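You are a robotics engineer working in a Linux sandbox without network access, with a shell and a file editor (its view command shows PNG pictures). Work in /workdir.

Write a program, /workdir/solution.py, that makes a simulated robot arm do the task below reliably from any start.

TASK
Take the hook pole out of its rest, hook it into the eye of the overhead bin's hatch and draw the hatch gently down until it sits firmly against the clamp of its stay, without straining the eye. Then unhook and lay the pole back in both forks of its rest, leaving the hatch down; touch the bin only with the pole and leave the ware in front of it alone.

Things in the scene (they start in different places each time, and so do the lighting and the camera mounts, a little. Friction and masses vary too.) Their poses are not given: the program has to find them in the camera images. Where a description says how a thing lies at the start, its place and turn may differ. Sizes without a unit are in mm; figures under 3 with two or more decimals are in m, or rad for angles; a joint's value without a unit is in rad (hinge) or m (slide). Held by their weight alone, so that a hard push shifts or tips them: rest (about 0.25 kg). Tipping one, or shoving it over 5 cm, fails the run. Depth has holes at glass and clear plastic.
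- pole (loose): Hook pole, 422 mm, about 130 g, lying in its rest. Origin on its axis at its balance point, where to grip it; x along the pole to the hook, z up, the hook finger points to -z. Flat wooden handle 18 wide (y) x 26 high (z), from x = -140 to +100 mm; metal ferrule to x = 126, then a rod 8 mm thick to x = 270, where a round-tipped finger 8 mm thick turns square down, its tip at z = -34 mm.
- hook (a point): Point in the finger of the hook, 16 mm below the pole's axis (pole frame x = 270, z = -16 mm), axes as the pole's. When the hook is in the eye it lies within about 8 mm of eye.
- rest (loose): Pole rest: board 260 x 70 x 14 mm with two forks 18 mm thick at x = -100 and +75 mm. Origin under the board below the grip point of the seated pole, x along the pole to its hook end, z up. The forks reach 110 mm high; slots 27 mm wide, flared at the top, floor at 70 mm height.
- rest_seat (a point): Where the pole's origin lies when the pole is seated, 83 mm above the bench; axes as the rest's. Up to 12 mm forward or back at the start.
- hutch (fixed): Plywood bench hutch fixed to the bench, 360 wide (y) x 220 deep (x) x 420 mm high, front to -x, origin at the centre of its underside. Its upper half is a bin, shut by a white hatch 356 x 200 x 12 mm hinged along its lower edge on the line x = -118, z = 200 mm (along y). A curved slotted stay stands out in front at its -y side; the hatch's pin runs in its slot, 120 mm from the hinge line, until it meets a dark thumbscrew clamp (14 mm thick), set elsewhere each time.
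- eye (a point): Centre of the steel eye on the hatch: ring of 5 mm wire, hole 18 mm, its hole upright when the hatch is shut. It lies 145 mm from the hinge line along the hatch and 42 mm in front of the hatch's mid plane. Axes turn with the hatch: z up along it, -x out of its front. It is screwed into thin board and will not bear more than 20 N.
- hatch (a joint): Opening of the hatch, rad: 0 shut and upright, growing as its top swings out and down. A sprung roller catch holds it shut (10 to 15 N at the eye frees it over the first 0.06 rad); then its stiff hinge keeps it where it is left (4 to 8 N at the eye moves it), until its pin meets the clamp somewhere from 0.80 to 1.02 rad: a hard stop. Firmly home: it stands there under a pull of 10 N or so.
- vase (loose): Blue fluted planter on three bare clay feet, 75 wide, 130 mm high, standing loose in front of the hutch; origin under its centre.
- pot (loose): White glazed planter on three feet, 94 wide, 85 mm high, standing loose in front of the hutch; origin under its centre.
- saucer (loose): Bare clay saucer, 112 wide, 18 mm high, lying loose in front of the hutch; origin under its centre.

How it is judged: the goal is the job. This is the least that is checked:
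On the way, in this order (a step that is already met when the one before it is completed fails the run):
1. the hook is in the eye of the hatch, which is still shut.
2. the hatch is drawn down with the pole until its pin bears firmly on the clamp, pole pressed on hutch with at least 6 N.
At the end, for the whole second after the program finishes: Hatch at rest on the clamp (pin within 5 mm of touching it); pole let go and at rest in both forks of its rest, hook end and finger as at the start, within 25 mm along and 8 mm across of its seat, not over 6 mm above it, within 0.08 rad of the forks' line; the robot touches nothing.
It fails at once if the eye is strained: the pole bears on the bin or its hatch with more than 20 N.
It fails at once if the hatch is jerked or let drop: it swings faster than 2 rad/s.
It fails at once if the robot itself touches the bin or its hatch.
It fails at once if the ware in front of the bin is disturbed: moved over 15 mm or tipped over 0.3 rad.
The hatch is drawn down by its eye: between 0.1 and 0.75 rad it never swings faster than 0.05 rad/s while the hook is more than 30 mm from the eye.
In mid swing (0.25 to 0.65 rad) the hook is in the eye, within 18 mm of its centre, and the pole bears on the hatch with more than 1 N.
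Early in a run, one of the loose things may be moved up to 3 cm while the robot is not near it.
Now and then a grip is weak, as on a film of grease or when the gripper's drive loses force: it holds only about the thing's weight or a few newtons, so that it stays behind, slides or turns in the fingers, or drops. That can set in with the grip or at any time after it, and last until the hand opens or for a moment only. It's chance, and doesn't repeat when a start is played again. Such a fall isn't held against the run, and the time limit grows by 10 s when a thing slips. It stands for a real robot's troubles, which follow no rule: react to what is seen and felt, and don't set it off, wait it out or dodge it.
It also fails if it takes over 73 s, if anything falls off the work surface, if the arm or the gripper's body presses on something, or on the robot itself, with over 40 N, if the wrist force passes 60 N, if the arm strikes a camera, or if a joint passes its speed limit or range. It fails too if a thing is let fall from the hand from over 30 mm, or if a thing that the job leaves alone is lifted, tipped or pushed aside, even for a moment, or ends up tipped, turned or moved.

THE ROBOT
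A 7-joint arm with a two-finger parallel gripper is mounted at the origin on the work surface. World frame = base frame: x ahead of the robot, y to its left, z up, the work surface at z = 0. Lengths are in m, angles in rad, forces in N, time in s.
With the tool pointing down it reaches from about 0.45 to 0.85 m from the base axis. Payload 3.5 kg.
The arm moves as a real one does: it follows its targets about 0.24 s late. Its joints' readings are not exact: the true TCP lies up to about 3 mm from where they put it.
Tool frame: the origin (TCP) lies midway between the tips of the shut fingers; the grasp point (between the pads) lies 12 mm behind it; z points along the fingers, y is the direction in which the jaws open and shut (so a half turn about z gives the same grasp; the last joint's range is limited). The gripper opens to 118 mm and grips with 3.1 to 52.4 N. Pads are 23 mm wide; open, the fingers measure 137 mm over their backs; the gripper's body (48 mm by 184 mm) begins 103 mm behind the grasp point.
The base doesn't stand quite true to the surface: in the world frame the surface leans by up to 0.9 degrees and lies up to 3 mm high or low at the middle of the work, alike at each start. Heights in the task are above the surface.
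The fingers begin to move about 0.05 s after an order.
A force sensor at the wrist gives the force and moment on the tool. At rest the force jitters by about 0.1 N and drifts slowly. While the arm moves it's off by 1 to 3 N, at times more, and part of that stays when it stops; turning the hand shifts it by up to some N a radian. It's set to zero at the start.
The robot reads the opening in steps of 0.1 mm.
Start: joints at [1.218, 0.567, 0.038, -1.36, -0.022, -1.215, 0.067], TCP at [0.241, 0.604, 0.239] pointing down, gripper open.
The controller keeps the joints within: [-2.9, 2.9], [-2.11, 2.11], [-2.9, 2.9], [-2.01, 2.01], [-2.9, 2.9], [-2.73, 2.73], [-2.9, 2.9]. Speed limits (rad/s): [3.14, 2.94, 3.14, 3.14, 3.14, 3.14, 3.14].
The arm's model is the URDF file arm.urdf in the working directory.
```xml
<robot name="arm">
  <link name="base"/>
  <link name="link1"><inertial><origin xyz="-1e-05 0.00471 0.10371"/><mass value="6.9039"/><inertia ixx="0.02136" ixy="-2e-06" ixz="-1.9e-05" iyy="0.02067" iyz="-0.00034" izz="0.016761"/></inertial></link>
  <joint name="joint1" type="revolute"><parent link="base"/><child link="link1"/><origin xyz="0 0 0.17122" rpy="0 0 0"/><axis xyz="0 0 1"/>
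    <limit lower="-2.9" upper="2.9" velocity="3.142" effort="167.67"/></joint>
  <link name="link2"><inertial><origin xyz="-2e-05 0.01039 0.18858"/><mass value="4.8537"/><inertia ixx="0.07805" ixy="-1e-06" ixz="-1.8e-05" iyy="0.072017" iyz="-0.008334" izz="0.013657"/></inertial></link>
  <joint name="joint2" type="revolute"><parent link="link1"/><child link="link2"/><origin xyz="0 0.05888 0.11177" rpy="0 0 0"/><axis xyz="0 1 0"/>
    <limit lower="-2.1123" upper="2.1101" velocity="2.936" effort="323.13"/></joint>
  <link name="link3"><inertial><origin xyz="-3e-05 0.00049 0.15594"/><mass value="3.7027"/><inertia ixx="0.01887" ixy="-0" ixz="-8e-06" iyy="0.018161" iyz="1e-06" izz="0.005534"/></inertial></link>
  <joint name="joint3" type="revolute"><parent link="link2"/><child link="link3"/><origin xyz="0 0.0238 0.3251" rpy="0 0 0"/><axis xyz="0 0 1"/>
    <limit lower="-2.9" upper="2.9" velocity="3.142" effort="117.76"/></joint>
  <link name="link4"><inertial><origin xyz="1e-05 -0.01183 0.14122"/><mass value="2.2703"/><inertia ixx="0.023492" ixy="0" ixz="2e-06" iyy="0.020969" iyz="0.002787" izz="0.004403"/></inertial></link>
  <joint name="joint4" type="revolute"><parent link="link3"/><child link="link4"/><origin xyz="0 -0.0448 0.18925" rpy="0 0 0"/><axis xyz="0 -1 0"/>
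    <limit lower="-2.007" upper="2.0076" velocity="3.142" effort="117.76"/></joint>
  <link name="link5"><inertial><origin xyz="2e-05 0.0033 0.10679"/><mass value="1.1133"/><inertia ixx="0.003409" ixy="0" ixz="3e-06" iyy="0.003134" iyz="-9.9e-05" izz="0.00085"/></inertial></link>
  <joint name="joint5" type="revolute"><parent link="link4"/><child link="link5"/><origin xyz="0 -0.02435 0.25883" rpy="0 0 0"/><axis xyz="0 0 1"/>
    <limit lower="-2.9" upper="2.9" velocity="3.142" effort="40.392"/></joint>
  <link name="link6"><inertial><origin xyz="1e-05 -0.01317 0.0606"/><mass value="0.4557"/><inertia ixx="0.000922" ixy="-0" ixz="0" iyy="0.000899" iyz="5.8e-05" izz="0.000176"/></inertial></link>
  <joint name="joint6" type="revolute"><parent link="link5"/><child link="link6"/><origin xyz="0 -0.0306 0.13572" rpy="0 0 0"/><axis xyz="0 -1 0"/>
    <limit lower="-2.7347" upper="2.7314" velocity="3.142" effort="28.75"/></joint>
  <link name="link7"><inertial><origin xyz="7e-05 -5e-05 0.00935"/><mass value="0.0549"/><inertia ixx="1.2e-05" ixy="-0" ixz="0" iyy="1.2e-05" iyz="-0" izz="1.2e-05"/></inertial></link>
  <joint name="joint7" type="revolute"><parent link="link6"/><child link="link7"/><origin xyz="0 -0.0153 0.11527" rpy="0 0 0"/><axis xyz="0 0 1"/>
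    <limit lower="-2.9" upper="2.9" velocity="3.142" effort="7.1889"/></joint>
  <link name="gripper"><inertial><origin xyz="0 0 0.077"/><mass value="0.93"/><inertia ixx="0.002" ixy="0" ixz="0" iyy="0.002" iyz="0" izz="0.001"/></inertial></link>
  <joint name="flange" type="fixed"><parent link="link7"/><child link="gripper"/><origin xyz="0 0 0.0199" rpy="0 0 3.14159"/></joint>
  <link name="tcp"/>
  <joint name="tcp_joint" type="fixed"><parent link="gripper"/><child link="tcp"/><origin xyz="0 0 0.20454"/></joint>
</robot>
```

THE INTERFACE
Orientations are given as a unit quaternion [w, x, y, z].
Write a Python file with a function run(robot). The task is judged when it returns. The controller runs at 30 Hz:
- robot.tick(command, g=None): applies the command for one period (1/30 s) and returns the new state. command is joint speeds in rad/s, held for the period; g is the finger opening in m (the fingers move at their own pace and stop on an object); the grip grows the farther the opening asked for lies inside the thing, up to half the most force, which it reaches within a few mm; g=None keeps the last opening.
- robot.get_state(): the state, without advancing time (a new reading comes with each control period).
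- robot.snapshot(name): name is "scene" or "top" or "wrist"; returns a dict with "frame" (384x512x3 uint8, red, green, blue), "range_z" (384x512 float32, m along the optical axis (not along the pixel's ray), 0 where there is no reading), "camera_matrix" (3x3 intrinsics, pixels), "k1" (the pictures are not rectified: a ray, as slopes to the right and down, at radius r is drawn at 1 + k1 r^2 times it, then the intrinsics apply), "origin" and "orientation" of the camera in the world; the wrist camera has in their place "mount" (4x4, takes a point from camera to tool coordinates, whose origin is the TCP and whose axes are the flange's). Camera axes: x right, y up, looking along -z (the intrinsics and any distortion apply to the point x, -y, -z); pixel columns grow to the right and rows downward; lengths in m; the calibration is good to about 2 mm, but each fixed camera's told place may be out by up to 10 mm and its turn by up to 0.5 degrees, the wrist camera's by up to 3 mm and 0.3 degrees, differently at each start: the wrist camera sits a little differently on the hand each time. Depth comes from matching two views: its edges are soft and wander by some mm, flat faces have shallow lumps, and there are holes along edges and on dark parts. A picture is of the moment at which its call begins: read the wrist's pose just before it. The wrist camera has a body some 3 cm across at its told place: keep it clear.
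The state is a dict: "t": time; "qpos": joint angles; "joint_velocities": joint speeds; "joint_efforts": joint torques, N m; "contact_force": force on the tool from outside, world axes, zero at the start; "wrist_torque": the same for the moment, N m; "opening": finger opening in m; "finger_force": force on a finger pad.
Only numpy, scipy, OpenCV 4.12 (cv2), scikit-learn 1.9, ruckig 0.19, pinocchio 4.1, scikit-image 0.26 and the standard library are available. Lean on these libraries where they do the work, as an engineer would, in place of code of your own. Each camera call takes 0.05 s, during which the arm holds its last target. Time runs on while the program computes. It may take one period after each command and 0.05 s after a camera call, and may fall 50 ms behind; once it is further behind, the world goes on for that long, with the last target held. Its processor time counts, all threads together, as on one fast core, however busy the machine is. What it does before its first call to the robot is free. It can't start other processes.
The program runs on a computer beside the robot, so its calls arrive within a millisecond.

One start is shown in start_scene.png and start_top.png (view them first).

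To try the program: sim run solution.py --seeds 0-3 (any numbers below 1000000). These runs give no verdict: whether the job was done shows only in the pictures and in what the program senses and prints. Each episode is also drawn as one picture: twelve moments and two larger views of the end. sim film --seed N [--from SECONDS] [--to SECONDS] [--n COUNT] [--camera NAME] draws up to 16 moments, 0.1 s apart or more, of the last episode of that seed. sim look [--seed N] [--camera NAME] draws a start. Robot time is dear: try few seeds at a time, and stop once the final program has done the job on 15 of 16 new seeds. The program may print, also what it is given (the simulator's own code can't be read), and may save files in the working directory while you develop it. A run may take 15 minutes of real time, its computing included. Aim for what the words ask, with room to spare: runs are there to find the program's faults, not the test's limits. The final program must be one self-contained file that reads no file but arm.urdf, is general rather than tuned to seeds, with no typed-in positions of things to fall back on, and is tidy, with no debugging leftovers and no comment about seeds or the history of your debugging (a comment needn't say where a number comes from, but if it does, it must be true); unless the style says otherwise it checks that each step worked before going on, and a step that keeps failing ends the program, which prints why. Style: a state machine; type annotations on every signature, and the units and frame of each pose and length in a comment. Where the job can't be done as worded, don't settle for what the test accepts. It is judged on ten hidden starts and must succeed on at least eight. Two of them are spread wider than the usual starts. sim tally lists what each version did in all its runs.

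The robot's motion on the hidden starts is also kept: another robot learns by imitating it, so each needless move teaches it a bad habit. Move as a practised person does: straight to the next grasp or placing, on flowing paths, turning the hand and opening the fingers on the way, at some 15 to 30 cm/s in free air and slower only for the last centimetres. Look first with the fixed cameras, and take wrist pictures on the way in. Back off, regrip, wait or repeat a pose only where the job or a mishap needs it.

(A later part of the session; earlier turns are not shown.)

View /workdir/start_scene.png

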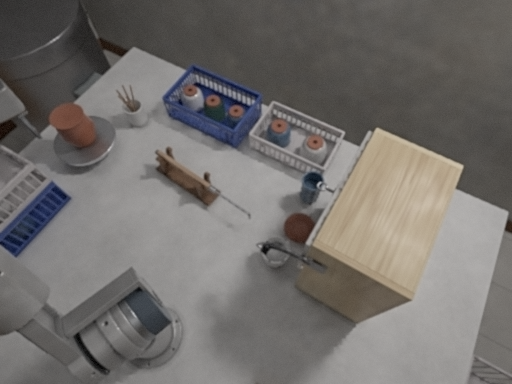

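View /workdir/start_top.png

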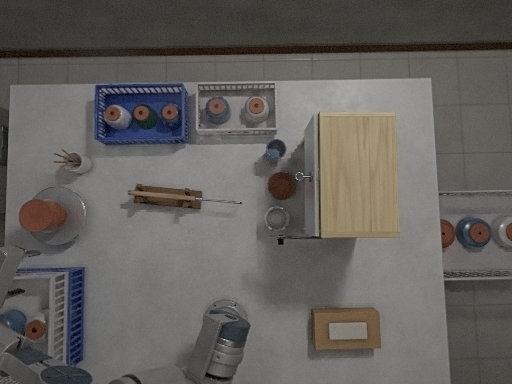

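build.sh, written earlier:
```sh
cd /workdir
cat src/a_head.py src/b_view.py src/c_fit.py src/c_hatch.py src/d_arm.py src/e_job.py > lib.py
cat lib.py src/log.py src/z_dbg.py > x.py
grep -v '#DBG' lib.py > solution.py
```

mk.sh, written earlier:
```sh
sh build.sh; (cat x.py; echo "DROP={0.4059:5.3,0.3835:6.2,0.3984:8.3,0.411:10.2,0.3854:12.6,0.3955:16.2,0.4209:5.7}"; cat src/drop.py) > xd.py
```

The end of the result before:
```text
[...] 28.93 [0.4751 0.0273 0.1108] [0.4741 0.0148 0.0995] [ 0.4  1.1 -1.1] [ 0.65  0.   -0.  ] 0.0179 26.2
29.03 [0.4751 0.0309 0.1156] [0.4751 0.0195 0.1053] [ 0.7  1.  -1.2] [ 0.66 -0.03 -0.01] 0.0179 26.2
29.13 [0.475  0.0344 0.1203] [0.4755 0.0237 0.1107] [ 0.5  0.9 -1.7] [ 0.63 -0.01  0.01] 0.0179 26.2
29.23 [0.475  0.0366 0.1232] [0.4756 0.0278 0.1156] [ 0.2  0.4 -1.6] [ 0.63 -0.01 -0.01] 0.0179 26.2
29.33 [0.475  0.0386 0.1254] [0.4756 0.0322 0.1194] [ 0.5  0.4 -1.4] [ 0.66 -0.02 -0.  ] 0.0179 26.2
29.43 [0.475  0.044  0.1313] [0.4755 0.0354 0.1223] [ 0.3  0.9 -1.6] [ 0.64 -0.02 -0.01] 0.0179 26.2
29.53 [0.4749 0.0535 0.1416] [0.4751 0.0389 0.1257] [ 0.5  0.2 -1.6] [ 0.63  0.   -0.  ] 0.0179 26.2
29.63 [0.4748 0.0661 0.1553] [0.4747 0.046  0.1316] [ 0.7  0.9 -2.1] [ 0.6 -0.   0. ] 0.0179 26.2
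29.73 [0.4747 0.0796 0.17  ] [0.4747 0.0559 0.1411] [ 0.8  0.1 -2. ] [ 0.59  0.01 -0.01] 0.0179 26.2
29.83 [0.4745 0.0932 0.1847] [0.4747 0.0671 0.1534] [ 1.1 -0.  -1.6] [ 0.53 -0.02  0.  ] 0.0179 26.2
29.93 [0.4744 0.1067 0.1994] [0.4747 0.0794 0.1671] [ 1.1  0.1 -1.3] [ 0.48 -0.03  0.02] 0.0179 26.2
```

```bash
cd /workdir && sh mk.sh; wc -l solution.py; cat src/e_job.py
```

```bash
cd /workdir && cat src/a_head.py src/d_arm.py; cat build.sh mk.sh; sim tally
```

```text
1372 solution.py

# ---------------------------------------------------------------- the pole's way with the hatch

@dataclass
class Swing:
    """How the pole lies while it draws the hatch.

    A pinch grip bears little moment, so the pole can only pull along itself: its handle has to
    sink as the eye's path turns downward, and is turned aside if something stands beneath it.
    """

    yaw: float  # rad, of the pole in the hutch frame
    last_pitch: float  # rad, of the pole at the widest opening

    FIRST_PITCH = 0.12  # rad, of the pole at the shut hatch
    CLEAR = 0.012  # m, of the finger's tip over the near side of the ring

    def pitch(self, angle: float) -> float:
        """Pitch (rad) of the pole at this hatch angle (rad)."""
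        return self.FIRST_PITCH + (self.last_pitch - self.FIRST_PITCH) * angle / CLAMP_RANGE[1]

    def bite(self, angle: float) -> float:
        """How far (m) below the pole's axis the finger bears on the ring at this hatch angle (rad).

        The wider the hatch, the tighter the finger sits in the tilted ring, so the less goes in.
        """
        return 0.015 + 0.005 * angle

    def pole(self, hutch: Array, angle: float, taut: float = 0.0) -> Array:
        """Pose of the pole in the eye; taut goes from 0 (mid hole) to 1 (bearing on the ring)."""
        eye = HINGE + moved(shift(pitch=angle), EYE) - (EYE_NEARER, 0.0, 0.0)
        tilt = angle - self.pitch(angle)
        play = RING_RADIUS * np.cos(tilt) - WIRE_RADIUS - ROD_RADIUS
        return (hutch @ shift(*eye, yaw=self.yaw, pitch=self.pitch(angle))
                @ shift(x=-HOOK[0] - taut * play, z=self.bite(angle) - RING_RADIUS * np.sin(tilt)))

    def above(self, hutch: Array, angle: float) -> Array:
        """Pose of the pole with its finger just over the eye."""
        return self.pole(hutch, angle) @ shift(z=WIRE_RADIUS - HOOK_TIP[2] - self.bite(angle) + self.CLEAR)

    def outside(self, hutch: Array, angle: float) -> Array:
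        """Pose of the pole a little in front of the eye, its handle high over the rest."""
        hook = moved(self.above(hutch, angle), HOOK)
        yaw = stance_of(hutch)[3] + self.yaw
        return (shift(*hook, yaw=yaw) @ shift(x=-0.055, z=0.005, pitch=min(self.pitch(angle), 0.22))
                @ shift(*-HOOK))

    def low_poses(self, hutch: Array) -> Iterator[Array]:
        """Poses of the pole wherever its handle is low: late in the swing and on the way out."""
        for angle in np.linspace(CLAMP_RANGE[1], 0.4, 7):
            yield self.pole(hutch, angle)
        for angle, share in product(CLAMP_RANGE, (0.0, 0.2, 0.4, 0.6)):
            yield pose_of((1 - share) * stance_of(self.above(hutch, angle))
                          + share * stance_of(self.outside(hutch, angle)))

    def angle_at(self, hutch: Array, pole: Array) -> float:
        """Hatch angle (rad) at which the pole, in the given pose, would bear on the ring."""
        def ahead(angle: float) -> float:
            return local(pole, moved(self.pole(hutch, angle, 1.0), HOOK))[0] - HOOK[0]

        least, most = -0.3, CLAMP_RANGE[1] + 0.3
        return brentq(ahead, least, most, xtol=1e-4) if ahead(least) * ahead(most) < 0 else np.inf

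    def leverage(self) -> float:
        """Share of the pull that turns the hatch at the widest opening."""
        descent = CLAMP_RANGE[1] + np.arctan2(RING_RADIUS - EYE[0], EYE[2])
        return (np.cos(descent) * np.cos(self.last_pitch) * np.cos(self.yaw)
                + np.sin(descent) * np.sin(self.last_pitch))


# Points (m, grip frame) under the gripper's body and the wrist, and under the pole as well.
HAND_UNDERSIDE = moved(TCP_IN_GRIP, np.array(
    [(-0.024, y, z) for y in np.linspace(-0.092, 0.092, 7) for z in (-0.115, -0.15)]
    + [(-0.055, y, z) for y in (-0.04, 0.0, 0.04) for z in np.linspace(-0.19, -0.37, 7)]))
UNDERSIDE = np.vstack([HAND_UNDERSIDE,
                       [(x, 0.0, -HANDLE_HEIGHT / 2) for x in np.arange(-0.155, 0.15, 0.015)]])


def plan_swing(arm: Arm, relief: Relief, hutch: Array, rest: Array) -> Swing:
    """The swing with the best leverage that is within reach and clear of everything."""
    swings = [Swing(yaw, pitch) for yaw in np.linspace(-0.5, 0.5, 21)
              for pitch in np.linspace(0.2, 0.5, 7)]
    for swing in sorted(swings, key=Swing.leverage, reverse=True):
        if any(relief.headroom(moved(pole, UNDERSIDE), rest) < 0.018
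               for pole in swing.low_poses(hutch)):
            continue
        way = [swing.outside(hutch, 0.0), swing.pole(hutch, CLAMP_RANGE[1]),
               swing.outside(hutch, CLAMP_RANGE[1])]
        if arm.least_margin(way) >= min(0.1, arm.kinematics.margin(arm.joints) / 2):
            return swing
    raise StepFailed("there is no room to swing the pole")


def plan_turn(arm: Arm, relief: Relief, rest: Array, pole: Array, roll: float) -> tuple[Array, Array]:
    """Poses of the grip frame, in the given pole frame, between which the hand rolls the pole
    back against its roll (rad): by up to a quarter turn, as far as reach and clutter allow."""
    def feasible(grip: Array) -> bool:
        """Whether the hand can come in to this pose."""
        return (relief.headroom(moved(grip, HAND_UNDERSIDE), rest) > 0.0
                and arm.least_margin([backed(grip, 0.04), shift(z=0.06) @ grip]) > 0.05)

    grips = {}
    for tilt, pitch in product(np.linspace(-1.1, 1.1, 21), (-0.2, -0.45, -0.7)):
        grip = shift(roll=tilt) @ shift(pitch=pitch)
        if tilt not in grips and feasible(pole @ grip):
            grips[tilt] = grip
    if len(grips) < 5:
        raise StepFailed("there is no room to roll the pole upright")
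    sweep = np.clip(roll, -1.45, 1.45)
    taken, laid = min(product(grips, grips),
                      key=lambda pair: abs(pair[0] - pair[1] - sweep) + 0.1 * abs(sum(pair)))
    return grips[taken], grips[laid]


def plan_fetch(rest: Array, pole: Array) -> Array:
    """Pose of the grip frame for a fallen pole: square on, the fingers clear of bench and rest."""
    fingers = np.array(list(product((-0.012, 0.012), (-0.034, -0.024, 0.024, 0.034),
                                    (-PAD_DEPTH, 0.02, 0.05))))

    def grasp_point(along: float, aside: float, floor: float) -> Array:
        """Pose of the pole, moved in its own frame (m), the finger tips kept over a height (m)."""
        height = local(rest, moved(pole, np.array([along, 0.0, 0.0])))[2]
        return pole @ shift(along, aside, max(0.0, floor + PAD_DEPTH + 0.004 - height))

    def room(point: Array) -> float:
        """Distance (m), as far as it matters, of the open fingers from the rest."""
        return min(0.012, rest_gap(local(rest, moved(point, fingers))).min())

    for floor in (0.0, BOARD_HEIGHT - 0.002):
        best = max((grasp_point(along, aside, floor) for along in (0.0, 0.04, -0.04, 0.08, -0.08)
                    for aside in (0.0, 0.009, -0.009)), key=room)
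        if room(best) > 0.001:
            return best @ shift(pitch=-LEAN)
    raise StepFailed("the fallen pole lies too close to its rest to be gripped")


def backed(grip: Array, distance: float) -> Array:
    """Pose of the grip frame when the hand has drawn back by this much (m) along its fingers."""
    return grip @ TCP_IN_GRIP @ shift(z=-distance) @ GRIP_IN_TCP


def hook_shift(before: Array, after: Array) -> float:
    """Distance (m) that the hook has moved between two poses of the pole in the same frame."""
    return float(np.linalg.norm(moved(after, HOOK) - moved(before, HOOK)))


# ---------------------------------------------------------------- the job

class Step(Enum):
    SURVEY = auto()
    GRASP = auto()
    LIFT = auto()
    CARRY = auto()
    HOOK = auto()
    DRAW = auto()
    PRESS = auto()
    CATCH_UP = auto()
    UNHOOK = auto()
    SEAT = auto()
    RELEASE = auto()
    RECOVER = auto()
    FETCH = auto()
    TURN = auto()
    DONE = auto()


class Job:
    """The state machine. Each step checks its own outcome and names the step to follow."""

    MOST_TRIES = 8  # of any one step
    FAST = 0.28  # m/s, in free air
    OPEN, SHUT = 0.048, 0.006  # m, openings ordered of the fingers
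    LEAST_GRIP = 18.0  # N, on a pad
    MOST_PULL = 16.5  # N
    CREEP = 0.03  # rad/s, of the hatch on to the clamp

    rest: Array  # pose
    hutch: Array  # pose
    relief: Relief
    swing: Swing

    def __init__(self, robot: Any) -> None:
        self.arm = Arm(robot)
        self.held = np.eye(4)  # pose of the pole, grip frame
        self.makeshift = False  # whether the grip is one that only serves to right a fallen pole
        self.angle = 0.0  # rad, of the hatch
        self.clamp: float | None = None  # rad, hatch angle at the clamp, once it has been seen
        self.unloaded = np.zeros(6)  # N and N m, world axes: the reading with the hook slack
        self.nudge = np.zeros(2)  # m, world frame: from the eye as seen to the eye as felt
        self.slips = 0  # since the pole was last gripped
        self.home = False  # whether the hatch has been pressed on the clamp

    def run(self) -> None:
        tries = dict.fromkeys(Step, 0)
        step = Step.SURVEY
        try:
            while step is not Step.DONE:
                tries[step] += 1
                if tries[step] > self.MOST_TRIES:
                    raise StepFailed("it keeps failing")
                print(step.name,round(self.arm.state['t'],2),end='; ')  #DBG
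                try:
                    step = getattr(self, step.name.lower())()
                except PoleLost:
                    print("The pole has left the hand.")
                    step = Step.RECOVER
            print("Done: the hatch is on its clamp and the pole is in its rest.")
        except StepFailed as failure:
            print(f"Stopped at step {step.name}: {failure}.")

    # ---- shared by the steps

    def pole(self) -> Array:
        """Pose of the held pole."""
        return self.arm.grip() @ self.held

    def aim_pole(self, pole: Array, speed: float, acceleration: float = 0.6) -> None:
        """Add a stroke (m/s, m/s^2) that brings the held pole to the given pose."""
        self.arm.aim(pole @ np.linalg.inv(self.held), speed, acceleration)

    def hand_empty(self) -> bool:
        return self.arm.state["opening"] < HANDLE_WIDTH - 0.005

    def grip_weak(self) -> bool:
        """Whether the fingers press with much less than their usual force."""
        return self.arm.state["finger_force"] < self.LEAST_GRIP

    def lower(self, force: float, moment: float, within: float | None = None) -> bool:
        """Carry the pole to the goal, or to within a distance (m) of it; if the load changes by
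        this force (N) or moment (N m) first, halt and return False."""
        touched = self.arm.touch_guard(force, moment)

        def blocked() -> bool:
            return self.hand_empty() or touched()

        free = self.arm.arrive(blocked) if within is None else self.arm.follow(within, blocked)
        if not free:
            self.arm.halt()
        if self.hand_empty():
            raise PoleLost
        return free

    def bear(self, within: float) -> None:
        """Carry the pole on until the target is within this distance (m) of the goal."""
        if not self.arm.follow(within, self.hand_empty):
            raise PoleLost

    def held_in(self, view: View) -> Array:
        """Pose of the pole in the grip frame, as this picture shows it, or else as last seen."""
        if self.hand_empty():
            raise PoleLost
        held = locate_held_pole(view)
        if held is None: print('HELD NONE')  #DBG
        return self.held if held is None else held

    def note_hold(self, view: View) -> None:
        """Note how the pole lies in the hand, and count it if it has slipped."""
        held = self.held_in(view)
        if hook_shift(self.held, held) > SLIP:
            print("The pole has slipped in the fingers.")
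            print('slip',self.arm.state['t'],stance_of(held),self.arm.state['finger_force'])  #DBG
            self.slips += 1
        self.held = held

    def needs_new_grip(self) -> bool:
        """Whether the grip is weak, keeps slipping, or has left the pole too far askew."""
        x, _, z, _, pitch, _ = np.abs(stance_of(self.held))
        return self.grip_weak() or self.slips > 1 or x > 0.025 or z > 0.008 or pitch > 0.12

    def sight_eye(self) -> bool:
        """Note where the hook, the hatch and the clamp are; False if the hatch is not made out."""
        view = self.arm.look("wrist")
        self.note_hold(view)
        if self.angle > 0:
            angle = measure_hatch(view, self.hutch)
            self.angle = self.angle if angle is None else angle
            return angle is not None
        hutch = refine_hutch(view, self.hutch)
        if hutch is None:
            return False
        self.hutch = shift(*self.nudge) @ hutch
        self.clamp = measure_clamp(view, hutch) or self.clamp
        return True

    def pull(self, periods: int = 2) -> float:
        """Force (N) on the hook, averaged over the last periods."""
        return float(np.linalg.norm((self.arm.wrench(periods) - self.unloaded)[:3]))

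    def lead(self, angle: float, taut: float = 1.0) -> None:
        """Send the hook to this hatch angle (rad) for one period, giving way to a push from aside."""
        twist = (self.arm.wrench() - self.unloaded)[5]
        self.hutch = self.hutch @ shift(y=0.0015 * twist * DT)
        self.arm.steer(self.swing.pole(self.hutch, angle, taut) @ np.linalg.inv(self.held))
        DRAWLOG.append((self.arm.state['t'],angle,twist,self.pull(),*local(self.arm.grip(),self.arm.grip()[:3,3]+(self.arm.wrench(1)-self.unloaded)[:3])))  #DBG
        if self.hand_empty():
            raise PoleLost

    def hatch_follows(self) -> bool:
        """Whether a picture shows the pole unmoved in the hand and the eye on its hook."""
        view = self.arm.look("wrist")
        angle = measure_hatch(view, self.hutch)
        LOOKLOG.append(np.nan if angle is None else angle-self.swing.angle_at(self.hutch, self.pole()))  #DBG
        return (hook_shift(self.held, self.held_in(view)) < SLIP
                and (angle is None or self.swing.angle_at(self.hutch, self.pole()) < angle + 0.08))

    # ---- the steps

    def survey(self) -> Step:
        """Find the rest and the hutch from above, and set off in an arc over the clutter."""
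        arm = self.arm
        view = arm.look("top")
        bench = view.bench()
        self.rest, self.hutch = find_rest(view, bench), find_hutch(view, bench)
        self.relief = Relief(view, bench, self.rest)
        arm.opening = self.OPEN
        arm.aim(shift(z=0.04) @ arm.grip(), 0.15)
        # The hand leans late, and less for a far rest, which keeps the wrist within the arm's reach.
        over_rest = self.rest @ shift(z=SEAT_HEIGHT + 0.085)
        arm.aim(over_rest @ shift(pitch=-0.45), self.FAST)
        arm.follow(0.2)
        ease = np.clip(0.55 - np.linalg.norm(self.rest[:2, 3]), -0.2, 0.0)
        arm.aim(over_rest @ shift(pitch=ease), 0.15)
        arm.follow(0.03)
        return Step.GRASP

    def grasp(self) -> Step:
        """From over the rest, close in on the pole's balance point and grip it."""
        arm = self.arm
        for height, speed, within in ((0.03, 0.15, 0.02), (0.0, 0.08, np.inf)):
            view = arm.look("wrist")
            pole = locate_seated_pole(view, self.rest)
            if pole is None:
                return Step.RECOVER
            if abs(finger_roll(view, pole)) > UPRIGHT:
                return Step.TURN
            arm.aim(pole @ shift(z=height), speed)
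            self.rest = on_bench(view.bench(), pole)
            arm.follow(within)
        rest = locate_rest(view, self.rest)
        self.rest = self.rest if rest is None else rest
        arm.arrive()
        arm.opening = self.SHUT
        arm.wait(0.2)
        self.swing = plan_swing(arm, self.relief, self.hutch, self.rest)
        print(round(self.swing.yaw,2),round(self.swing.last_pitch,2),end=' ')  #DBG
        arm.wait(0.2)
        self.held, self.makeshift, self.slips = np.eye(4), False, 0
        if abs(arm.state["opening"] - HANDLE_WIDTH) < 0.003 and not self.grip_weak():
            return Step.LIFT
        print("The grip is not sound.")
        return Step.RELEASE

    def lift(self) -> Step:
        """Raise the pole out of the forks and see that it has come along."""
        arm = self.arm
        arm.aim(shift(z=0.075) @ pose_of(arm.goal), 0.2)
        if not arm.follow(0.03, self.grip_weak):
            print("The grip has gone weak.")
            arm.halt()
            return Step.RELEASE
        self.held = self.held_in(arm.look("wrist"))
        print('held',stance_of(self.held),arm.state['finger_force'])  #DBG
        if self.needs_new_grip():
            print("The pole has not come up with the hand.")
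            arm.coast()
            self.bear(0.0)
            arm.wait(LAG)
            self.held = self.held_in(arm.look("wrist"))
            return Step.SEAT
        return Step.SEAT if self.home else Step.CARRY

    def carry(self) -> Step:
        """Bring the hook over the eye, looking at the hatch on the way in."""
        self.aim_pole(self.swing.outside(self.hutch, self.angle), self.FAST)
        if not self.arm.follow(0.02, lambda: max(self.arm.pad_forces) < self.LEAST_GRIP):
            print("The grip has gone weak.")
            self.arm.coast()
            self.slips += 1
            return Step.SEAT
        if not self.sight_eye():
            self.arm.arrive()
            return Step.CARRY
        if self.needs_new_grip():
            return Step.SEAT
        self.aim_pole(self.swing.above(self.hutch, self.angle), 0.15)
        self.bear(0.006)
        return Step.HOOK

    def hook(self) -> Step:
        """Lower the finger into the eye."""
        arm = self.arm
        self.sight_eye()
        if self.needs_new_grip():
            return Step.UNHOOK
        self.aim_pole(self.swing.above(self.hutch, self.angle), 0.1, 1.0)
        self.bear(0.004)
        self.aim_pole(self.swing.pole(self.hutch, self.angle), 0.05, 0.3)
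        self.bear(0.028)
        self.unloaded = arm.wrench(4)
        if self.lower(3.5, 0.4):
            self.unloaded = arm.wrench(4)
            return Step.DRAW
        print("The finger has met the ring.")
        arm.wait(0.1)
        push = (arm.wrench(3) - self.unloaded)[:2]
        nudge = 0.003 * push / max(np.linalg.norm(push), 1.5)
        print('push',push)  #DBG
        self.nudge += nudge
        self.hutch = shift(*nudge) @ self.hutch
        self.aim_pole(self.swing.above(self.hutch, self.angle), 0.08)
        arm.arrive()
        return Step.HOOK

    def draw(self) -> Step:
        """Take up the slack, ease the hatch off its catch and draw it to just short of the clamp."""
        for taut in np.linspace(0.1, 1.0, 8):
            self.lead(self.angle, taut)
        eased = self.angle + 0.08
        end = (self.clamp or CLAMP_RANGE[0]) - 0.05
        rate, periods = 0.1, 0
        while self.angle < end:
            rate = min(0.1 if self.angle < eased else 0.35, rate + 0.8 * DT,
                       self.CREEP + np.sqrt(end - self.angle), 0.06 * (self.MOST_PULL - self.pull()))
            periods += 1
            by_picture = periods % 10 < 2  # these periods make up for the camera's pause
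            self.angle += rate * (DT + by_picture * Arm.SHUTTER / 2)
            self.lead(self.angle)
            if self.grip_weak() or (periods % 10 == 0 and not self.hatch_follows()):
                return Step.CATCH_UP
            if periods * DT > 10:
                print("The hatch is too stiff to draw without straining the eye.")
                return Step.UNHOOK
        return Step.PRESS

    def press(self) -> Step:
        """Creep on until the pull has risen, over what moves the hatch, to a firm and steady one."""
        running, firm_periods, periods = self.MOST_PULL, 0, 0
        while firm_periods < 9:
            running = min(running, self.pull(6))
            shortfall = np.clip(running + 4.0, 11.5, self.MOST_PULL - 1.0) - self.pull()
            firm_periods = firm_periods + 1 if shortfall < 1.5 else 0
            self.angle += min(self.CREEP, 0.008 * shortfall) * DT
            self.lead(self.angle)
            periods += 1
            if self.grip_weak() or (periods % 20 == 0 and not self.hatch_follows()):
                return Step.CATCH_UP
            if self.angle > CLAMP_RANGE[1] + 0.1 or periods * DT > 15:
                return Step.CATCH_UP
        if not self.hatch_follows():
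            return Step.CATCH_UP
        self.angle = self.swing.angle_at(self.hutch, self.pole()) - 0.008  # less the grip's give
        self.home = self.angle > (self.clamp or CLAMP_RANGE[0]) - 0.07
        print('pressed',np.array([self.angle,self.clamp or 0,running,self.pull(),max(d[3] for d in DRAWLOG)]),np.array(LOOKLOG).round(3))  #DBG
        return Step.UNHOOK

    def catch_up(self) -> Step:
        """The hatch has not followed the hand: stop, see how things stand and go on from there."""
        arm = self.arm
        arm.halt()
        arm.wait(LAG)
        view = arm.look("wrist")
        self.note_hold(view)
        by_hook = self.swing.angle_at(self.hutch, self.pole())
        seen = measure_hatch(view, self.hutch)
        self.angle = by_hook if seen is None else seen
        if not np.isfinite(self.angle):
            raise StepFailed("the hatch is not to be seen")
        hooked = hook_shift(self.pole(), self.swing.pole(self.hutch, self.angle, 1.0)) < 0.014
        print('catch',by_hook,seen,hooked,stance_of(np.linalg.inv(self.swing.pole(self.hutch, self.angle, 1.0))@self.pole()))  #DBG
        if self.angle < 0.015:
            self.angle = 0.0
        elif hooked:
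            self.angle = by_hook
        if not hooked or self.needs_new_grip():
            return Step.UNHOOK
        self.aim_pole(self.swing.pole(self.hutch, self.angle), 0.05, 0.3)
        self.bear(0.0)
        return Step.DRAW

    def unhook(self) -> Step:
        """Slacken, lift the finger out of the eye, see that it is clear, and draw back."""
        arm = self.arm
        UNH.append(arm.state['t'])  #DBG
        self.slacken()
        above = self.swing.above(self.hutch, self.angle)
        self.aim_pole(above, 0.07, 0.5)
        if not arm.until(lambda: hook_shift(self.pole(), above) < 0.009 or not arm.strokes,
                         lambda: self.pull(3) > 9.0):
            print("The finger binds in the eye.")
            arm.halt()
            arm.wait(LAG)
            self.note_hold(arm.look("wrist"))
            return Step.UNHOOK
        view = arm.look("wrist")
        self.note_hold(view)
        if hook_shift(pose_of(arm.goal) @ self.held, above) > SLIP:
            return Step.UNHOOK
        self.aim_pole(self.swing.outside(self.hutch, self.angle), 0.2)
        self.bear(0.03)
        seen = measure_hatch(arm.look("wrist"), self.hutch)
        print('after',seen)  #DBG
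        if self.home and seen is not None and seen < self.angle - 0.025:
            print("The hatch has come off its clamp.")
            self.home, self.angle = False, seen
        return Step.SEAT if self.home or self.needs_new_grip() else Step.CARRY

    def slacken(self) -> None:
        """Give way to the load on the hook until it is gone.

        A loaded finger sticks to the ring, and loaded joints stick until their targets have gone
        back by several mm; that lead is taken back as soon as the load lets go.
        """
        arm = self.arm
        pole = self.pole()
        sense = np.sign(pole[:3, 0] @ (arm.wrench() - self.unloaded)[:3])

        def slack() -> bool:
            return sense * pole[:3, 0] @ (arm.wrench() - self.unloaded)[:3] < 4.5

        if slack():
            return
        for way, speed in ((0.005, 0.05), (0.016, 0.012)):
            self.aim_pole(pole @ shift(x=sense * way), speed, 1.5)
            if not arm.follow(0.0005, slack):
                break
        arm.coast()
        self.aim_pole(pole @ shift(x=sense * 0.003), 0.1, 3.0)

    def seat(self) -> Step:
        """Bring the pole over the rest and lower it until it is felt to lie in the forks."""
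        arm = self.arm
        over_rest = shift(z=SEAT_HEIGHT + 0.06)
        self.aim_pole(self.rest @ over_rest, self.FAST)
        self.bear(0.005)
        view = arm.look("wrist")
        if not self.makeshift:
            self.note_hold(view)
        self.rest = follow_rest(view, self.rest)
        self.aim_pole(self.rest @ over_rest, 0.15)
        self.bear(0.008)
        doubt, speed, force = (0.03, 0.016, 7.0) if self.makeshift else (0.004, 0.008, 3.0)  # m, m/s, N
        self.aim_pole(self.rest @ shift(z=SEAT_HEIGHT + doubt), 0.12)
        if self.lower(7.0, 1.0, within=0.001):
            self.aim_pole(self.rest @ shift(z=SEAT_HEIGHT - 0.008), speed)
            self.lower(force, 0.12 * force)
        print('touch',stance_of(np.linalg.inv(self.rest)@self.pole()))  #DBG
        return Step.RELEASE

    def release(self) -> Step:
        """Let go, rise, and see that the pole lies in its seat."""
        arm = self.arm
        arm.opening = self.OPEN
        arm.wait(0.15)
        if self.makeshift:
            arm.aim(backed(pose_of(arm.goal), 0.04), 0.15)
            arm.follow(0.015)
        arm.aim(self.rest @ shift(z=SEAT_HEIGHT + 0.06), 0.2)
        arm.arrive()
        view = arm.look("wrist")
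        pole, rest = locate_seated_pole(view, self.rest), locate_rest(view, self.rest)
        self.rest = self.rest if rest is None else rest
        if pole is None:
            return Step.RECOVER
        x, y, z, yaw, pitch, _ = stance_of(np.linalg.inv(self.rest) @ pole)
        print('seated',np.array([x,y,z,yaw,pitch,finger_roll(view, pole)]))  #DBG
        errors = np.abs([x, y, z - SEAT_HEIGHT, yaw, pitch, finger_roll(view, pole)])
        seated = np.all(errors < (0.02, 0.007, 0.004, 0.06, 0.03, UPRIGHT))
        return Step.DONE if seated and self.home else Step.GRASP

    def recover(self) -> Step:
        """The pole is neither in the hand nor seen in its rest: find it and go over it."""
        arm = self.arm
        arm.coast()
        arm.opening = self.OPEN
        arm.aim(shift(z=0.04) @ pose_of(arm.goal), 0.2, 1.0)
        arm.arrive()
        if extent(stance_of(np.linalg.inv(self.rest) @ arm.grip()) * (1, 1, 0, 0, 0, 0)) < 0.08:
            if locate_seated_pole(arm.look("wrist"), self.rest) is not None:
                return Step.GRASP
        for camera in ("top", "scene", "wrist"):
            pole = spot_pole(arm.look(camera), self.rest, self.hutch, self.relief)
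            if pole is not None:
                print('spot',camera,stance_of(np.linalg.inv(self.rest)@pole))  #DBG
                arm.aim(pole @ shift(z=0.13, pitch=-LEAN), self.FAST)
                arm.arrive()
                return Step.FETCH
        arm.aim(self.rest @ shift(z=SEAT_HEIGHT + 0.12), self.FAST)
        arm.follow(0.0)
        return Step.RECOVER

    def fetch(self) -> Step:
        """Grip the fallen pole square on, free it from the eye if it hangs there, and level it."""
        arm = self.arm
        view = arm.look("wrist")
        pole = spot_pole(view, self.rest, self.hutch, self.relief)
        if pole is None:
            return Step.RECOVER
        print('fetch',stance_of(np.linalg.inv(self.rest)@pole))  #DBG
        grip = plan_fetch(self.rest, pole)
        held = np.linalg.inv(grip) @ pole
        held[1, 3] = 0.0  # the shutting fingers centre the pole
        if not self.take(grip, held):
            return Step.RECOVER
        pole = grip @ held
        _, _, height, yaw, pitch, _ = stance_of(pole)
        hanging = pitch > 0.35
        freed = pole @ shift(z=0.042) if hanging else shift(z=max(0.06, 0.14 - height)) @ pole
        self.aim_pole(freed, 0.06 if hanging else 0.2)
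        self.bear(0.003)
        if hanging:
            self.aim_pole(shift(*moved(freed, HOOK), yaw=yaw) @ shift(x=-0.06, pitch=0.2)
                          @ shift(*-HOOK), 0.2)
            self.bear(0.04)
        return Step.SEAT

    def turn(self) -> Step:
        """The pole lies rolled over in its rest: grip it from one side, to lay it in from the other."""
        arm = self.arm
        arm.arrive()
        view = arm.look("wrist")
        pole = locate_seated_pole(view, self.rest)
        if pole is None:
            return Step.RECOVER
        roll = finger_roll(view, pole)
        pole = pole @ shift(z=abs(np.sin(roll)) * (HANDLE_HEIGHT - HANDLE_WIDTH) / 2)
        pole = pose_of(stance_of(pole) * (1, 1, 1, 1, 0, 0))
        taken, laid = plan_turn(arm, self.relief, self.rest, pole, roll)
        print('turn',roll,stance_of(taken),stance_of(laid))  #DBG
        arm.aim(backed(pole @ taken, 0.04), 0.2)
        arm.follow(0.005)
        if not self.take(pole @ taken, np.linalg.inv(laid)):
            return Step.RELEASE
        arm.aim(shift(z=0.06) @ pose_of(arm.goal), 0.15)
        self.bear(0.01)
        return Step.SEAT

    def take(self, grip: Array, held: Array) -> bool:
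        """Feel the way in to a makeshift grip and shut the fingers; False if they hold nothing.

        grip: pose of the grip frame; held: pose, in it, of the frame that is to be seated.
        """
        arm = self.arm
        self.held, self.makeshift = held, True
        arm.aim(backed(grip, 0.03), 0.2)
        arm.follow(0.002)
        arm.aim(grip, 0.016)
        if not arm.arrive(arm.touch_guard(5.0, 0.6)):
            arm.halt()
            if extent(arm.change_to(grip)) > 0.008:
                return False
        arm.opening = self.SHUT
        arm.wait(0.45)
        print('take',arm.state['opening'],arm.state['finger_force'],arm.wrench())  #DBG
        return not self.hand_empty() and not self.grip_weak()


def run(robot: Any) -> None:
    Job(robot).run()
```

```text
"""Draw an overhead bin's hatch down with a hook pole, and lay the pole back in its rest.

Units are m, rad, N and s throughout. A pose is a 4x4 matrix that takes points from the frame
it is named after to the world frame, unless its comment names another frame. A stance is a
6-vector (x, y, z, yaw, pitch, roll) in the world frame; its pitch raises the frame's x axis.
The grip frame is fixed to the hand: it is the frame that a perfectly gripped pole has.
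"""
from __future__ import annotations

from collections import deque
from collections.abc import Callable, Iterator
from dataclasses import dataclass
from enum import Enum, auto
from itertools import product
from typing import Any

import cv2
import numpy as np
import pinocchio as pin
from numpy.typing import NDArray
from ruckig import InputParameter, Ruckig, Trajectory
from scipy import ndimage
from scipy.optimize import brentq
from scipy.spatial.transform import Rotation

Array = NDArray[np.float64]
Mask = NDArray[np.bool_]

cv2.setNumThreads(1)

DT = 1 / 30  # s, control period
LAG = 0.24  # s, by which the arm trails its targets
LEAN = np.radians(42)  # rad, lean of the hand on the pole, which lets its camera see the hook
PAD_DEPTH = 0.012  # m, from the TCP back to the grasp point
UPRIGHT = 0.6  # rad, roll of the pole up to which the shutting fingers stand it upright
SLIP = 0.004  # m, shift of the hook in the grip frame that counts as a slip

# The pole; m, pole frame.
HOOK = np.array([0.270, 0.0, -0.016])
HOOK_TIP = np.array([0.270, 0.0, -0.034])
HANDLE_BACK, HANDLE_FRONT = -0.140, 0.100
HANDLE_WIDTH, HANDLE_HEIGHT = 0.018, 0.026
ROD_RADIUS = 0.004

# The rest; m, rest frame.
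SEAT_HEIGHT = 0.083
FORKS_X = (-0.100, 0.075)
FORK_HEIGHT, FORK_THICKNESS = 0.110, 0.018
PRONG_SPREAD = 0.026  # from the middle of a fork to the middle of a prong's top
BOARD_LENGTH, BOARD_WIDTH, BOARD_HEIGHT = 0.260, 0.070, 0.014

# The hutch; m, hutch frame.
HUTCH_WIDTH, HUTCH_DEPTH, HUTCH_HEIGHT = 0.360, 0.220, 0.420
HINGE = np.array([-0.118, 0.0, 0.200])

# The hatch; m, hatch frame: origin on the hinge line, z up along the hatch, -x out of its front.
EYE = np.array([-0.042, 0.0, 0.145])
HATCH_WIDTH, HATCH_HEIGHT = 0.356, 0.200
HATCH_FACE = -0.006
EYE_NEARER = 0.003  # the finger meets the ring this much nearer than the wrist camera puts it
RING_RADIUS, WIRE_RADIUS = 0.0115, 0.0025  # the first to the middle of the wire
PIN_REACH = 0.120
PIN_TO_CLAMP = 0.09  # rad, from the pin at its stop to the middle of the clamp
CLAMP_RANGE = (0.80, 1.02)  # rad, hatch angles between which the clamp is set


class StepFailed(Exception):
    """A step cannot be done; the message says why."""


class PoleLost(Exception):
    """The pole is no longer in the hand."""


# ---------------------------------------------------------------- geometry

def pose_of(stance: Array) -> Array:
    """The pose that a stance stands for."""
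    pose = np.eye(4)
    pose[:3, :3] = pin.rpy.rpyToMatrix(stance[5], -stance[4], stance[3])
    pose[:3, 3] = stance[:3]
    return pose


def stance_of(pose: Array) -> Array:
    """The stance that a pose stands for."""
    roll, dip, yaw = pin.rpy.matrixToRpy(pose[:3, :3])
    return np.array([*pose[:3, 3], yaw, -dip, roll])


def shift(x: float = 0, y: float = 0, z: float = 0,
          yaw: float = 0, pitch: float = 0, roll: float = 0) -> Array:
    """A relative pose (m, rad), in the frame of the pose that it is multiplied onto."""
    return pose_of(np.array([x, y, z, yaw, pitch, roll], dtype=float))


def moved(pose: Array, points: Array) -> Array:
    """Points (m) given in the pose's own frame, taken to its parent frame."""
    return points @ pose[:3, :3].T + pose[:3, 3]


def local(pose: Array, points: Array) -> Array:
    """Points (m) given in the pose's parent frame, taken to its own frame."""
    return (points - pose[:3, 3]) @ pose[:3, :3]


def wrapped(angle: float) -> float:
    """The same angle (rad) between -pi and pi."""
    return (angle + np.pi) % (2 * np.pi) - np.pi


def fit_plane(points: Array, band: float) -> Array:
    """(a, b, c) of z = a x + b y + c through most points, to within band; m, the points' frame."""
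    basis = np.c_[points[:, :2], np.ones(len(points))]
    plane = np.array([0.0, 0.0, np.median(points[:, 2])])
    for width in (4 * band, 2 * band, band, band):
        near = np.abs(basis @ plane - points[:, 2]) < width
        plane = np.linalg.lstsq(basis[near], points[near, 2], rcond=None)[0]
    return plane


TCP_IN_GRIP = shift(pitch=LEAN) @ shift(roll=np.pi) @ shift(z=PAD_DEPTH)  # pose, grip frame
GRIP_IN_TCP = np.linalg.inv(TCP_IN_GRIP)  # pose, tool frame


# ---------------------------------------------------------------- moving

class Kinematics:
    """The arm's model, in terms of the grip frame."""

    MOBILITY = np.array([1.0, 1.0, 0.3, 1.0, 1.0, 1.0, 1.0])  # keeps the elbow high

    def __init__(self) -> None:
        self.model = pin.buildModelFromUrdf("arm.urdf")
        self.data = self.model.createData()
        self.tool = self.model.getFrameId("tcp")
        self.limits = self.model.upperPositionLimit - 0.015  # rad, either way

    def tcp(self, joints: Array) -> Array:
        """Pose of the tool."""
        pin.framesForwardKinematics(self.model, self.data, joints)
        return self.data.oMf[self.tool].homogeneous.copy()

    def solve(self, grip: Array, joints: Array) -> Array:
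        """Joint angles (rad) near the given ones that put the grip frame at the given pose.

        The other joints take over from the last as it nears its limit.
        """
        goal = grip @ TCP_IN_GRIP
        for _ in range(12):
            tcp = self.tcp(joints)
            error = np.r_[goal[:3, 3] - tcp[:3, 3], pin.log3(goal[:3, :3] @ tcp[:3, :3].T)]
            if np.abs(error).max() < 1e-5:
                break
            jacobian = pin.computeFrameJacobian(self.model, self.data, joints, self.tool,
                                                pin.LOCAL_WORLD_ALIGNED)
            mobility = self.MOBILITY.copy()
            mobility[-1] *= np.clip((self.limits[-1] - abs(joints[-1])) / 0.5, 0.05, 1.0) ** 2
            weighted = jacobian * mobility
            step = weighted.T @ np.linalg.solve(weighted @ jacobian.T + 1e-4 * np.eye(6), error)
            joints = np.clip(joints + step, -self.limits, self.limits)
        return joints

    def margin(self, joints: Array) -> float:
        """Angle (rad) left to the nearest joint limit, or to an all but straight elbow."""
        return float(min(np.min(self.limits - np.abs(joints)), -joints[3] - 0.35))


def extent(change: Array) -> float:
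    """Size (m) of a change of stance, a turn counting as the way of a point on the pole."""
    return max(np.linalg.norm(change[:3]), 0.17 * np.linalg.norm(change[3:]))


class Stroke:
    """A straight, jerk-limited change of stance. Strokes that overlap in time add up to a curve."""

    def __init__(self, change: Array, speed: float, acceleration: float) -> None:
        """change: of the stance (m, rad); speed in m/s, acceleration in m/s^2."""
        length = max(extent(change), 1e-5)
        limits = InputParameter(1)
        limits.target_position = [1.0]
        limits.max_velocity = [speed / length]
        limits.max_acceleration = [acceleration / length]
        limits.max_jerk = [6 * acceleration / length]
        self.profile = Trajectory(1)
        Ruckig(1).calculate(limits, self.profile)
        self.change, self.time = change, 0.0

    def remainder(self) -> Array:
        """The change of stance that is still to come."""
        return self.change * (1 - self.profile.at_time(min(self.time, self.profile.duration))[0][0])


class Arm:
    """Moves the grip frame and reads the robot's senses."""

    SHUTTER = 0.05  # s, for which a camera call holds the target

    def __init__(self, robot: Any) -> None:
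        self.robot = robot
        self.kinematics = Kinematics()
        self.state = robot.get_state()
        self.joints = np.array(self.state["qpos"])  # rad, the controller's target
        self.goal = stance_of(self.grip())  # stance at which the strokes under way end
        self.strokes: list[Stroke] = []
        self.arrears = 0.0  # s, of the strokes' time, to make up after a picture
        self.opening: float | None = None  # m, ordered of the fingers
        self.wrenches: deque[Array] = deque([np.zeros(6)], maxlen=6)  # N and N m, world axes
        self.pad_forces: deque[float] = deque([0.0], maxlen=8)  # N, of the last periods

    def grip(self) -> Array:
        """Pose of the grip frame, as measured."""
        return self.kinematics.tcp(np.array(self.state["qpos"])) @ GRIP_IN_TCP

    def target(self) -> Array:
        """Stance that the grip frame is being sent to at this moment."""
        return self.goal - sum(stroke.remainder() for stroke in self.strokes)

    def wrench(self, periods: int = 2) -> Array:
        """Force (N) and moment (N m) on the tool, world axes, averaged over the last periods."""
        return np.mean(list(self.wrenches)[-periods:], axis=0)

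    def look(self, camera: str) -> View:
        """Take a picture. The strokes run ahead before it and catch up after it, to stay smooth."""
        if self.strokes:
            self.arrears = self.SHUTTER / 2
            self.tick()
            self.arrears = self.SHUTTER / 2
        self.state = self.robot.get_state()
        return View(self.robot.snapshot(camera), self.grip() @ TCP_IN_GRIP)

    def tick(self) -> None:
        """Follow the strokes under way for one control period."""
        for stroke in self.strokes:
            stroke.time += DT + self.arrears
        self.arrears = 0.0
        self.strokes = [s for s in self.strokes if s.time < s.profile.duration]
        target = self.target()
        joints = self.kinematics.solve(pose_of(target), self.joints)
        reached = (self.kinematics.tcp(joints) @ GRIP_IN_TCP)[:3, 3]
        if np.linalg.norm(reached - target[:3]) > 0.012:
            raise StepFailed("the path leaves the arm's reach")
        speeds = (joints - self.joints) / DT
        speeds /= max(1.0, np.max(np.abs(speeds) / self.kinematics.model.velocityLimit) / 0.85)
        self.joints += speeds * DT
        self.state = self.robot.tick(speeds, self.opening)
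        self.pad_forces.append(self.state["finger_force"])
        self.wrenches.append(np.r_[self.state["contact_force"], self.state["wrist_torque"]])

    def change_to(self, grip: Array) -> Array:
        """Change of stance from the goal to this pose, turning the way the last joint can go."""
        change = stance_of(grip) - self.goal
        bearing = np.arctan2(grip[1, 3], grip[0, 3]) - self.goal[3]
        change[3] = bearing + wrapped(change[3] - bearing)
        return change

    def least_margin(self, grips: list[Array]) -> float:
        """Least angle (rad) left to a joint limit on straight ways through these poses in turn."""
        stance, joints, margin = self.target(), self.joints, np.inf
        for grip in grips:
            change = self.goal + self.change_to(grip) - stance
            steps = int(extent(change) / 0.06) + 1
            for _ in range(steps):
                stance = stance + change / steps
                joints = self.kinematics.solve(pose_of(stance), joints)
                margin = min(margin, self.kinematics.margin(joints))
        return margin

    def aim(self, grip: Array, speed: float, acceleration: float = 0.6) -> None:
        """Add a stroke (m/s, m/s^2) that brings the grip frame to the given pose."""
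        change = self.change_to(grip)
        self.strokes.append(Stroke(change, speed, acceleration))
        self.goal = self.goal + change

    def steer(self, grip: Array) -> None:
        """Set the goal, for one period, to a pose close to the last."""
        self.goal = self.goal + self.change_to(grip)
        self.tick()

    def coast(self) -> None:
        """Drop the strokes under way; the hand runs out to its present target."""
        self.goal, self.strokes = self.target(), []

    def halt(self) -> None:
        """Drop the strokes under way and stay where the hand is."""
        self.coast()
        self.goal += self.change_to(self.grip())

    def until(self, done: Callable[[], bool], blocked: Callable[[], bool] | None) -> bool:
        """Go on until done; return False if blocked first."""
        while not done():
            self.tick()
            if blocked is not None and blocked():
                return False
        return True

    def follow(self, within: float, blocked: Callable[[], bool] | None = None) -> bool:
        """Go on until the target is within this distance (m) of the goal."""
        return self.until(lambda: not self.strokes or extent(self.goal - self.target()) < within,
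                          blocked)

    def wait(self, duration: float, blocked: Callable[[], bool] | None = None) -> bool:
        """Go on for this long (s)."""
        end = self.state["t"] + duration - DT / 2
        return self.until(lambda: self.state["t"] >= end, blocked)

    def arrive(self, blocked: Callable[[], bool] | None = None) -> bool:
        """Go on until the hand itself is at the goal."""
        return self.follow(0.0, blocked) and self.wait(LAG, blocked)

    def touch_guard(self, force: float, moment: float) -> Callable[[], bool]:
        """A test of whether the load on the tool has changed from now by so much (N, N m)."""
        before = self.wrench(4)

        def touched() -> bool:
            change = self.wrench() - before
            return np.linalg.norm(change[:3]) > force or np.linalg.norm(change[3:]) > moment

        return touched

cd /workdir
cat src/a_head.py src/b_view.py src/c_fit.py src/c_hatch.py src/d_arm.py src/e_job.py > lib.py
cat lib.py src/log.py src/z_dbg.py > x.py
grep -v '#DBG' lib.py > solution.py
sh build.sh; (cat x.py; echo "DROP={0.4059:5.3,0.3835:6.2,0.3984:8.3,0.411:10.2,0.3854:12.6,0.3955:16.2,0.4209:5.7}"; cat src/drop.py) > xd.py
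version 1, cap.py: 8 runs, on seeds 0-7; peak wrist force 0 N, highest fall 0 mm, largest shift of a thing to be left alone 0 mm
version 2, x.py: 3 runs, on seeds 0-1,4; peak wrist force 1 N, highest fall 0 mm, largest shift of a thing to be left alone 0 mm
version 3, x.py: 3 runs, on seeds 1,4,6; peak wrist force 13 N, highest fall 0 mm, largest shift of a thing to be left alone 0 mm
version 4, x.py: 1 runs, on seeds 1; peak wrist force 12 N, highest fall 0 mm, largest shift of a thing to be left alone 0 mm
version 5, x.py: 6 runs, on seeds 2-7; peak wrist force 42 N, highest fall 1 mm, largest shift of a thing to be left alone 0 mm
version 6, x.py: 8 runs, on seeds 8-15; peak wrist force 15 N, highest fall 0 mm, largest shift of a thing to be left alone 0 mm
version 7, xd.py: 7 runs, on seeds 0-6; peak wrist force 12 N, highest fall 290 mm, largest shift of a thing to be left alone 37 mm
version 8, xd.py: 3 runs, on seeds 0,2,5; peak wrist force 61 N, highest fall 153 mm, largest shift of a thing to be left alone 0 mm
version 9, xd.py: 4 runs, on seeds 0-1,5-6; peak wrist force 57 N, highest fall 251 mm, largest shift of a thing to be left alone 5 mm
version 10, x.py: 5 runs, on seeds 0,6,8,11,13; peak wrist force 18 N, highest fall 0 mm, largest shift of a thing to be left alone 0 mm
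version 11, x.py: 4 runs, on seeds 0,6,8-9; peak wrist force 13 N, highest fall 0 mm, largest shift of a thing to be left alone 0 mm
version 12, xd.py: 3 runs, on seeds 1,3-4; peak wrist force 52 N, highest fall 252 mm, largest shift of a thing to be left alone 0 mm
The program as it stands hasn't run.
```

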